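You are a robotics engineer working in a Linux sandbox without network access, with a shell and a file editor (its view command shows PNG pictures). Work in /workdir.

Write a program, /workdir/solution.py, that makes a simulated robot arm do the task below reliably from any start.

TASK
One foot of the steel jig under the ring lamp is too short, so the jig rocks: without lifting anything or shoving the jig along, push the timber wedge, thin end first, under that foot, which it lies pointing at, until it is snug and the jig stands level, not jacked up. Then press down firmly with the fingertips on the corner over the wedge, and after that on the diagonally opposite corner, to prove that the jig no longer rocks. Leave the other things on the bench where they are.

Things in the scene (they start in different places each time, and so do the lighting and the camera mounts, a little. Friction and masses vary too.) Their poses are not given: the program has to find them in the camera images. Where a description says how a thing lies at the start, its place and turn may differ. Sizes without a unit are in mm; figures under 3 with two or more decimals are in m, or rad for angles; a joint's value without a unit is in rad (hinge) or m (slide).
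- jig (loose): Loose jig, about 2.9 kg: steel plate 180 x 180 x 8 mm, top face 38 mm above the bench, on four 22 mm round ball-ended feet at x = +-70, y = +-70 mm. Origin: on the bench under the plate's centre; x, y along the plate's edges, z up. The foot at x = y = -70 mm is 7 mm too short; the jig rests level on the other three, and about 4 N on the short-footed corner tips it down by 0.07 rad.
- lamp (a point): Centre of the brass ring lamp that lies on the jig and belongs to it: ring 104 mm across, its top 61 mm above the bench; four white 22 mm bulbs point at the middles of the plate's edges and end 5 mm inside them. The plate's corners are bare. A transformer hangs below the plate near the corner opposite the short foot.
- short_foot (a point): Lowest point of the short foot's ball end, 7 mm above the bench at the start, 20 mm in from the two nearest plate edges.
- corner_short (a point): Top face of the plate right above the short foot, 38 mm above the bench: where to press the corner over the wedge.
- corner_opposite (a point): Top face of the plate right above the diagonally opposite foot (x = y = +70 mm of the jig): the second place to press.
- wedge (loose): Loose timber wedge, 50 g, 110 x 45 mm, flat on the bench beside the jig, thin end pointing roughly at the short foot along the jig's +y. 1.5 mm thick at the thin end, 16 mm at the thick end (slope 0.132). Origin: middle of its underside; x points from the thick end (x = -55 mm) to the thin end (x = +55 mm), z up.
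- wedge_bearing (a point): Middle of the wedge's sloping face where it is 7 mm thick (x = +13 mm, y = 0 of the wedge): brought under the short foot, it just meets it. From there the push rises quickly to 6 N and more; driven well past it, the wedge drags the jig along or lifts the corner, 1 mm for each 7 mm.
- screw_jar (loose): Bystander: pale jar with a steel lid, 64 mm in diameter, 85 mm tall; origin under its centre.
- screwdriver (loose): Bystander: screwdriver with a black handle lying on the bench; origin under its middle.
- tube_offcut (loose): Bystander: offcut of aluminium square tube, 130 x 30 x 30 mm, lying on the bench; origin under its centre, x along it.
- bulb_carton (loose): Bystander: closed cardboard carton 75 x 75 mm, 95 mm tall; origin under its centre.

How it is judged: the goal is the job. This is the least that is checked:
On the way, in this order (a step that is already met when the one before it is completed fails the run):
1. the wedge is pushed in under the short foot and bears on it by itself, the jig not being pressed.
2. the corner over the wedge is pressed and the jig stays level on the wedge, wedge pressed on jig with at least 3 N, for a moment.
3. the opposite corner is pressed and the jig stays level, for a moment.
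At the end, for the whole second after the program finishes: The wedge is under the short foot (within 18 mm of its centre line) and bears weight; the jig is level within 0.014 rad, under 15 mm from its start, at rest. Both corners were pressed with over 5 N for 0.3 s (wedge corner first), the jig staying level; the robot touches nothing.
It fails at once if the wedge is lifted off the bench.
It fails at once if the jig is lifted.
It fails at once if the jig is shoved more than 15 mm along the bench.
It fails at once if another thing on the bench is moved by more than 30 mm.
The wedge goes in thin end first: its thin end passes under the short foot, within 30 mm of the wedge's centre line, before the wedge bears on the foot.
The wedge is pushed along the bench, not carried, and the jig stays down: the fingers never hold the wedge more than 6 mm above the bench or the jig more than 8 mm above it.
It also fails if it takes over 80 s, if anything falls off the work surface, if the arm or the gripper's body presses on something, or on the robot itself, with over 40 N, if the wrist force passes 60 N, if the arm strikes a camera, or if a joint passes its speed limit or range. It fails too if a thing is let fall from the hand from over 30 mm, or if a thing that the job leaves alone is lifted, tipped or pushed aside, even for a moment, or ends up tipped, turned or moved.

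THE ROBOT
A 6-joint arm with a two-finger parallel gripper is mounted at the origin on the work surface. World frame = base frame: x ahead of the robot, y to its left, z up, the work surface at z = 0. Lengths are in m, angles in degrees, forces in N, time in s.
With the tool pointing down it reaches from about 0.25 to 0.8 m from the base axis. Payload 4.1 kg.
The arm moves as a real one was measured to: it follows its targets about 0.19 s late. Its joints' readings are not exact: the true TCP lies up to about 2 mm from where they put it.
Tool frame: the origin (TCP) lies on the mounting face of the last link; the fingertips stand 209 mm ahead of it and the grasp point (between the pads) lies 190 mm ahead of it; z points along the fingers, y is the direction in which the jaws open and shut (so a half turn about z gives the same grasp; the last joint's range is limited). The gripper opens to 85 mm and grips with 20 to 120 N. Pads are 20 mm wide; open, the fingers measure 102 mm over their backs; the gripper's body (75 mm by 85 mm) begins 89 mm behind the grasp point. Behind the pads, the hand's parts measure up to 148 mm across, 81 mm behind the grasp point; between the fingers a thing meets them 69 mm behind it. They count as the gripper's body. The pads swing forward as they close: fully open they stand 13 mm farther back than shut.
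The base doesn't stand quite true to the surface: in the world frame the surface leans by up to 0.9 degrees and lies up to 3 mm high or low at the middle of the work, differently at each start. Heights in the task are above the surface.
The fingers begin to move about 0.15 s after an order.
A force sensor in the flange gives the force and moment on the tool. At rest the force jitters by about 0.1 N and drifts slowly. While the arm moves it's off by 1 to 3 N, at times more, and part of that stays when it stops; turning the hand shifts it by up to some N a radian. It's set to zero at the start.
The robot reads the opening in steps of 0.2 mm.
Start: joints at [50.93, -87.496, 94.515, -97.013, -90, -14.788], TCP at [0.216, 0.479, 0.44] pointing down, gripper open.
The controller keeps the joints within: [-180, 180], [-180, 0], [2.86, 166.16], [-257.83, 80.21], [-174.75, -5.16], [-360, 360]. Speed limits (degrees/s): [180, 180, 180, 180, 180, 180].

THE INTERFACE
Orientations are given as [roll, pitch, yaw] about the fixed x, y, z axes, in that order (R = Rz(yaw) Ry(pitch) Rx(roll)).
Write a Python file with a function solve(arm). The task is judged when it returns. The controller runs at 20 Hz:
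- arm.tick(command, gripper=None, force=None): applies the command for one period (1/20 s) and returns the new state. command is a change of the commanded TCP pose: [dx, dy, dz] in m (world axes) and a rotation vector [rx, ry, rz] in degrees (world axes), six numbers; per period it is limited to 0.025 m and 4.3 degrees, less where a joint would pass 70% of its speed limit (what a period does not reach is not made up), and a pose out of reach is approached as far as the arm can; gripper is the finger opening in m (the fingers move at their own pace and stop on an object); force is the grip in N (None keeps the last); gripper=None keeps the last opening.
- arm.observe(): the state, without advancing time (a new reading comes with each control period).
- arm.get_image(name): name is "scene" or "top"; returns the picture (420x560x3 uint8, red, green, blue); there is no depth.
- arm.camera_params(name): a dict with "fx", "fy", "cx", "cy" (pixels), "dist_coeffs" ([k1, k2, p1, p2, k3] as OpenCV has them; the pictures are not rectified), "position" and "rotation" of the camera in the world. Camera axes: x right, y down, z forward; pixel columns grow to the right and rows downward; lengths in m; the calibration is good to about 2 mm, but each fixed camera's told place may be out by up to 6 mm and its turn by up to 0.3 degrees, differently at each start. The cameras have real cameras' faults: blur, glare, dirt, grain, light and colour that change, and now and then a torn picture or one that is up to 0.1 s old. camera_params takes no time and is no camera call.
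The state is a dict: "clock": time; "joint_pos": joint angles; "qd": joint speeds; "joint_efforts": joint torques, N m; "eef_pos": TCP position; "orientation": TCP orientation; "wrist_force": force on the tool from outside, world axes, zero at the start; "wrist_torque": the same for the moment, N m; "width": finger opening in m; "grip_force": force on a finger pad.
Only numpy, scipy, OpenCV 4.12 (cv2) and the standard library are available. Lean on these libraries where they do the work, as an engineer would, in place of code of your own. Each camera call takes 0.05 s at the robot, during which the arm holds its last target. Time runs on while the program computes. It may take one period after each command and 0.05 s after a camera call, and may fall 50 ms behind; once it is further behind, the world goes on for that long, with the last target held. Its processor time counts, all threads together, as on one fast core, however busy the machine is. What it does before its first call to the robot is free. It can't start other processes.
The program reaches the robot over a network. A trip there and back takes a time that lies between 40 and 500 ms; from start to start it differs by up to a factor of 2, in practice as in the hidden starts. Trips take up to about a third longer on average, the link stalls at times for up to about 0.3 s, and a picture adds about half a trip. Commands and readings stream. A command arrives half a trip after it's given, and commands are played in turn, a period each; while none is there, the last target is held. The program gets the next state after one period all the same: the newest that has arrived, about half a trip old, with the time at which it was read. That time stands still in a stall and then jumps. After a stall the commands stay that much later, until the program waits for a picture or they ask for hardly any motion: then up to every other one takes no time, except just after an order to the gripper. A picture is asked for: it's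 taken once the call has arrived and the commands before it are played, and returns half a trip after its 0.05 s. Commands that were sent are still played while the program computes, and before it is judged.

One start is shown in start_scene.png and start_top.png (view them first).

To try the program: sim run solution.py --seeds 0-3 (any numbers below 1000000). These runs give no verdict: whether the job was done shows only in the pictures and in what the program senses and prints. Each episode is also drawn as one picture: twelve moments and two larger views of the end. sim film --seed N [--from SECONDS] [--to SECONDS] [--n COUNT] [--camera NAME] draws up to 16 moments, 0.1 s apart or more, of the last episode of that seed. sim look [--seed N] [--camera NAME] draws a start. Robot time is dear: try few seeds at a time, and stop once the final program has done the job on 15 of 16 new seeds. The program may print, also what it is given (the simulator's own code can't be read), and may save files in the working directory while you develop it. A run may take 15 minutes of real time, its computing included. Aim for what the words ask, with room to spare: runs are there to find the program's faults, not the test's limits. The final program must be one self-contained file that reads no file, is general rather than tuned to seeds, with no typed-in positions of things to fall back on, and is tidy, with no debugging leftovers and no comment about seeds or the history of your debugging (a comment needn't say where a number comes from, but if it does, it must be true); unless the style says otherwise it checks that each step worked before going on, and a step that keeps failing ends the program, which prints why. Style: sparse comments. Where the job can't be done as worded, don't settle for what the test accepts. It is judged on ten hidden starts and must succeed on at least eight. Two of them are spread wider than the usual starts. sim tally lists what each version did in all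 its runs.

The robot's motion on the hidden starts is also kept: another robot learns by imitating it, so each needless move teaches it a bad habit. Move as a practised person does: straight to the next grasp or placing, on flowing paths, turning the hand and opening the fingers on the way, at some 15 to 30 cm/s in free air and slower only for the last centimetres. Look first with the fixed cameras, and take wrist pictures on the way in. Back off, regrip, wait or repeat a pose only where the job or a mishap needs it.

View /workdir/start_scene.png

View /workdir/start_top.png

```bash
cd /workdir; ls -la; sim --help; sim run --help; sim look --help; sim film --help; python3 -V; nproc
```

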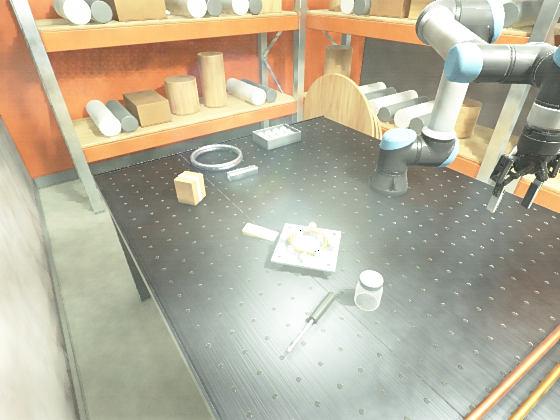

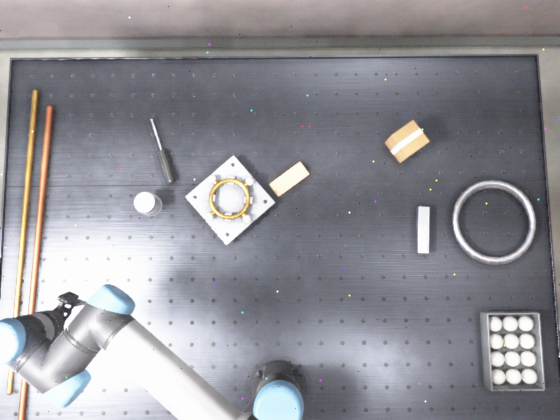

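```text
total 676
drwxr-xr-x  3 agent agent   4096 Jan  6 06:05 .
drwxr-xr-x 23 root  root    4096 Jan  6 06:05 ..
drwxr-xr-x  2 agent agent   4096 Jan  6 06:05 pics
-rw-r--r--  1 agent agent 353872 Jan  1  1970 start_scene.png
-rw-r--r--  1 agent agent 319718 Jan  1  1970 start_top.png
usage: sim [-h] {run,look,film,tally} ...

positional arguments:
  {run,look,film,tally}

options:
  -h, --help            show this help message and exit
usage: sim run [-h] [--seeds SEEDS] [--film] program

positional arguments:
  program

options:
  -h, --help     show this help message and exit
  --seeds SEEDS
  --film
usage: sim look [-h] [--seed SEED] [--camera CAMERA]

options:
  -h, --help       show this help message and exit
  --seed SEED
  --camera CAMERA
usage: sim film [-h] [--seed SEED] [--from START] [--to STOP] [--n N]
                [--camera CAMERA]

options:
  -h, --help       show this help message and exit
  --seed SEED
  --from START
  --to STOP
  --n N
  --camera CAMERA
Python 3.13.15
4
```

```bash
cd /workdir; mkdir -p data; cat > cap.py <<'E'
import numpy as np, pickle, time, os
def solve(arm):
    d={'state':arm.observe()}
    for n in ('top','scene'):
        d[n+'_p']=arm.camera_params(n)
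        d[n]=[arm.get_image(n) for _ in range(3)]
    d['end']=arm.observe()
    k=len(os.listdir('/workdir/data'))
    pickle.dump(d,open('/workdir/data/c%02d.pkl'%k,'wb'))
    print(k,d['state'],d['top_p'],d['scene_p'],d['end']['clock'])
E
sim run cap.py --seeds 0-3; ls pics data; sim look --seed 5; sim tally
```

```text
seed 0: ran (3.58 s)
  peaks (forces smoothed over 0.04 s; joint_speed as a share of its limit): {'wrist_N': 0.02, 'joint_speed': 0.0}
  printed:
    3 {'clock': 0.0, 'joint_pos': array([ 50.93021841, -87.49684326,  94.51534707, -97.01321387,
           -90.00021046, -14.78849906]), 'qd': array([ 0.09401404, -0.05445326, -0.19566274, -0.09724244, -0.15109668,
           -0.02290485]), 'joint_efforts': array([-3.52146401e-02, -2.52681996e+01, -2.29394921e+01, -2.52163774e+00,
           -1.20273468e-02,  5.12844415e-03]), 'eef_pos': array([0.21589823, 0.47855709, 0.43966081]), 'orientation': array([-1.79998853e+02,  5.16842474e-03,  6.57187175e+01]), 'wrist_force': array([0., 0., 0.]), 'wrist_torque': array([-5.94275916e-05, -8.36165200e-04,  5.05805025e-04]), 'grip_force': 0.0, 'width': 0.085466} {'fx': 530.705, 'fy': 530.0866666666667, 'cx': 275.78999999999996, 'cy': 196.6783333333333, 'dist_coeffs': array([0., 0., 0., 0., 0.]), 'position': array([ 0.32907354, -0.00245752,  1.50639847]), 'rotation': array([-171.48760303,    0.41784588,  -90.41949284])} {'fx': 332.58750000000003, 'fy': 332.58750000000003, 'cx': 279.58750000000003, 'cy': 211.95000000000002, 'dist_coeffs': array([0., 0., 0., 0., 0.]), 'position': array([1.02409864, 0.67921115, 0.70428472]), 'rotation': array([-128.22082173,   -0.78629366,  143.67027395])} 2.1583
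seed 1: ran (3.17 s)
  peaks (forces smoothed over 0.04 s; joint_speed as a share of its limit): {'wrist_N': 0.02, 'joint_speed': 0.0}
  printed:
    2 {'clock': 0.0, 'joint_pos': array([ 50.93021841, -87.49615571,  94.51534707, -97.01321387,
           -90.00021046, -14.78781151]), 'qd': array([-0.02545854,  0.04006492, -0.17809851,  0.01539055,  0.22323984,
            0.19367537]), 'joint_efforts': array([-3.62600117e-01, -2.46797788e+01, -2.29933601e+01, -2.54421865e+00,
           -4.09182647e-03,  1.17926396e-02]), 'eef_pos': array([0.21590032, 0.47855967, 0.43965471]), 'orientation': array([-1.79998678e+02,  5.83321464e-03,  6.57180300e+01]), 'wrist_force': array([0., 0., 0.]), 'wrist_torque': array([0.00969163, 0.00646071, 0.00365191]), 'grip_force': 0.0, 'width': 0.085466} {'fx': 530.705, 'fy': 530.0866666666667, 'cx': 275.78999999999996, 'cy': 196.6783333333333, 'dist_coeffs': array([0., 0., 0., 0., 0.]), 'position': array([0.3301394 , 0.02194702, 1.5274106 ]), 'rotation': array([-171.79819161,    0.21327476,  -91.14654835])} {'fx': 332.58750000000003, 'fy': 332.58750000000003, 'cx': 279.58750000000003, 'cy': 211.95000000000002, 'dist_coeffs': array([0., 0., 0., 0., 0.]), 'position': array([1.03482502, 0.66419127, 0.65102611]), 'rotation': array([-126.75813813,   -0.89640535,  142.25043734])} 1.7917
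seed 2: ran (3.86 s)
  peaks (forces smoothed over 0.04 s; joint_speed as a share of its limit): {'wrist_N': 0.02, 'joint_speed': 0.0}
  printed:
    1 {'clock': 0.0, 'joint_pos': array([ 50.93090596, -87.49615571,  94.51534707, -97.01321387,
           -90.00021046, -14.78781151]), 'qd': array([-0.0631515 , -0.09037554,  0.12501248,  0.06632383,  0.09469772,
           -0.13478124]), 'joint_efforts': array([ 4.62962815e-02, -2.54351288e+01, -2.29247269e+01, -2.51617699e+00,
           -9.09565624e-03, -9.11447155e-03]), 'eef_pos': array([0.21589458, 0.47856226, 0.43965471]), 'orientation': array([-1.79998678e+02,  5.83321464e-03,  6.57187175e+01]), 'wrist_force': array([0., 0., 0.]), 'wrist_torque': array([-0.00014878,  0.00140798,  0.00106175]), 'grip_force': 0.0, 'width': 0.085466} {'fx': 530.705, 'fy': 530.0866666666667, 'cx': 275.78999999999996, 'cy': 196.6783333333333, 'dist_coeffs': array([0., 0., 0., 0., 0.]), 'position': array([0.31856854, 0.02172778, 1.52910718]), 'rotation': array([-171.09150431,   -0.65203623,  -89.17277682])} {'fx': 332.58750000000003, 'fy': 332.58750000000003, 'cx': 279.58750000000003, 'cy': 211.95000000000002, 'dist_coeffs': array([0., 0., 0., 0., 0.]), 'position': array([1.04140667, 0.68408819, 0.68966262]), 'rotation': array([-127.49402179,    0.94033383,  143.02997773])} 2.4417
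seed 3: ran (3.38 s)
  peaks (forces smoothed over 0.04 s; joint_speed as a share of its limit): {'wrist_N': 0.02, 'joint_speed': 0.0}
  printed:
    0 {'clock': 0.0, 'joint_pos': array([ 50.93021841, -87.49615571,  94.51534707, -97.01321387,
           -89.99952291, -14.78781151]), 'qd': array([-0.09531573,  0.10372097,  0.02142002,  0.08528068, -0.02624413,
           -0.107485  ]), 'joint_efforts': array([ 4.19536182e-01, -2.55754733e+01, -2.29134864e+01, -2.49676343e+00,
            1.94201386e-02, -1.82864361e-03]), 'eef_pos': array([0.21589939, 0.47856042, 0.43965471]), 'orientation': array([-1.79998013e+02,  5.65772449e-03,  6.57180300e+01]), 'wrist_force': array([0., 0., 0.]), 'wrist_torque': array([-0.00762968,  0.00119502,  0.0058163 ]), 'grip_force': 0.0, 'width': 0.085466} {'fx': 530.705, 'fy': 530.0866666666667, 'cx': 275.78999999999996, 'cy': 196.6783333333333, 'dist_coeffs': array([0., 0., 0., 0., 0.]), 'position': array([0.31287812, 0.01424891, 1.52553032]), 'rotation': array([-171.78027405,    0.47315054,  -88.66270303])} {'fx': 332.58750000000003, 'fy': 332.58750000000003, 'cx': 279.58750000000003, 'cy': 211.95000000000002, 'dist_coeffs': array([0., 0., 0., 0., 0.]), 'position': array([1.03221613, 0.67281901, 0.69116459]), 'rotation': array([-128.04980292,    0.91508231,  142.99143865])} 1.975
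4 run
data:
c00.pkl
c01.pkl
c02.pkl
c03.pkl

pics:
picture: /workdir/pics/look_1.png
version 1, cap.py: 4 runs, on seeds 0-3; peak wrist force 0 N, highest fall 0 mm, largest shift of a thing to be left alone 0 mm
The program as it stands hasn't run.
```

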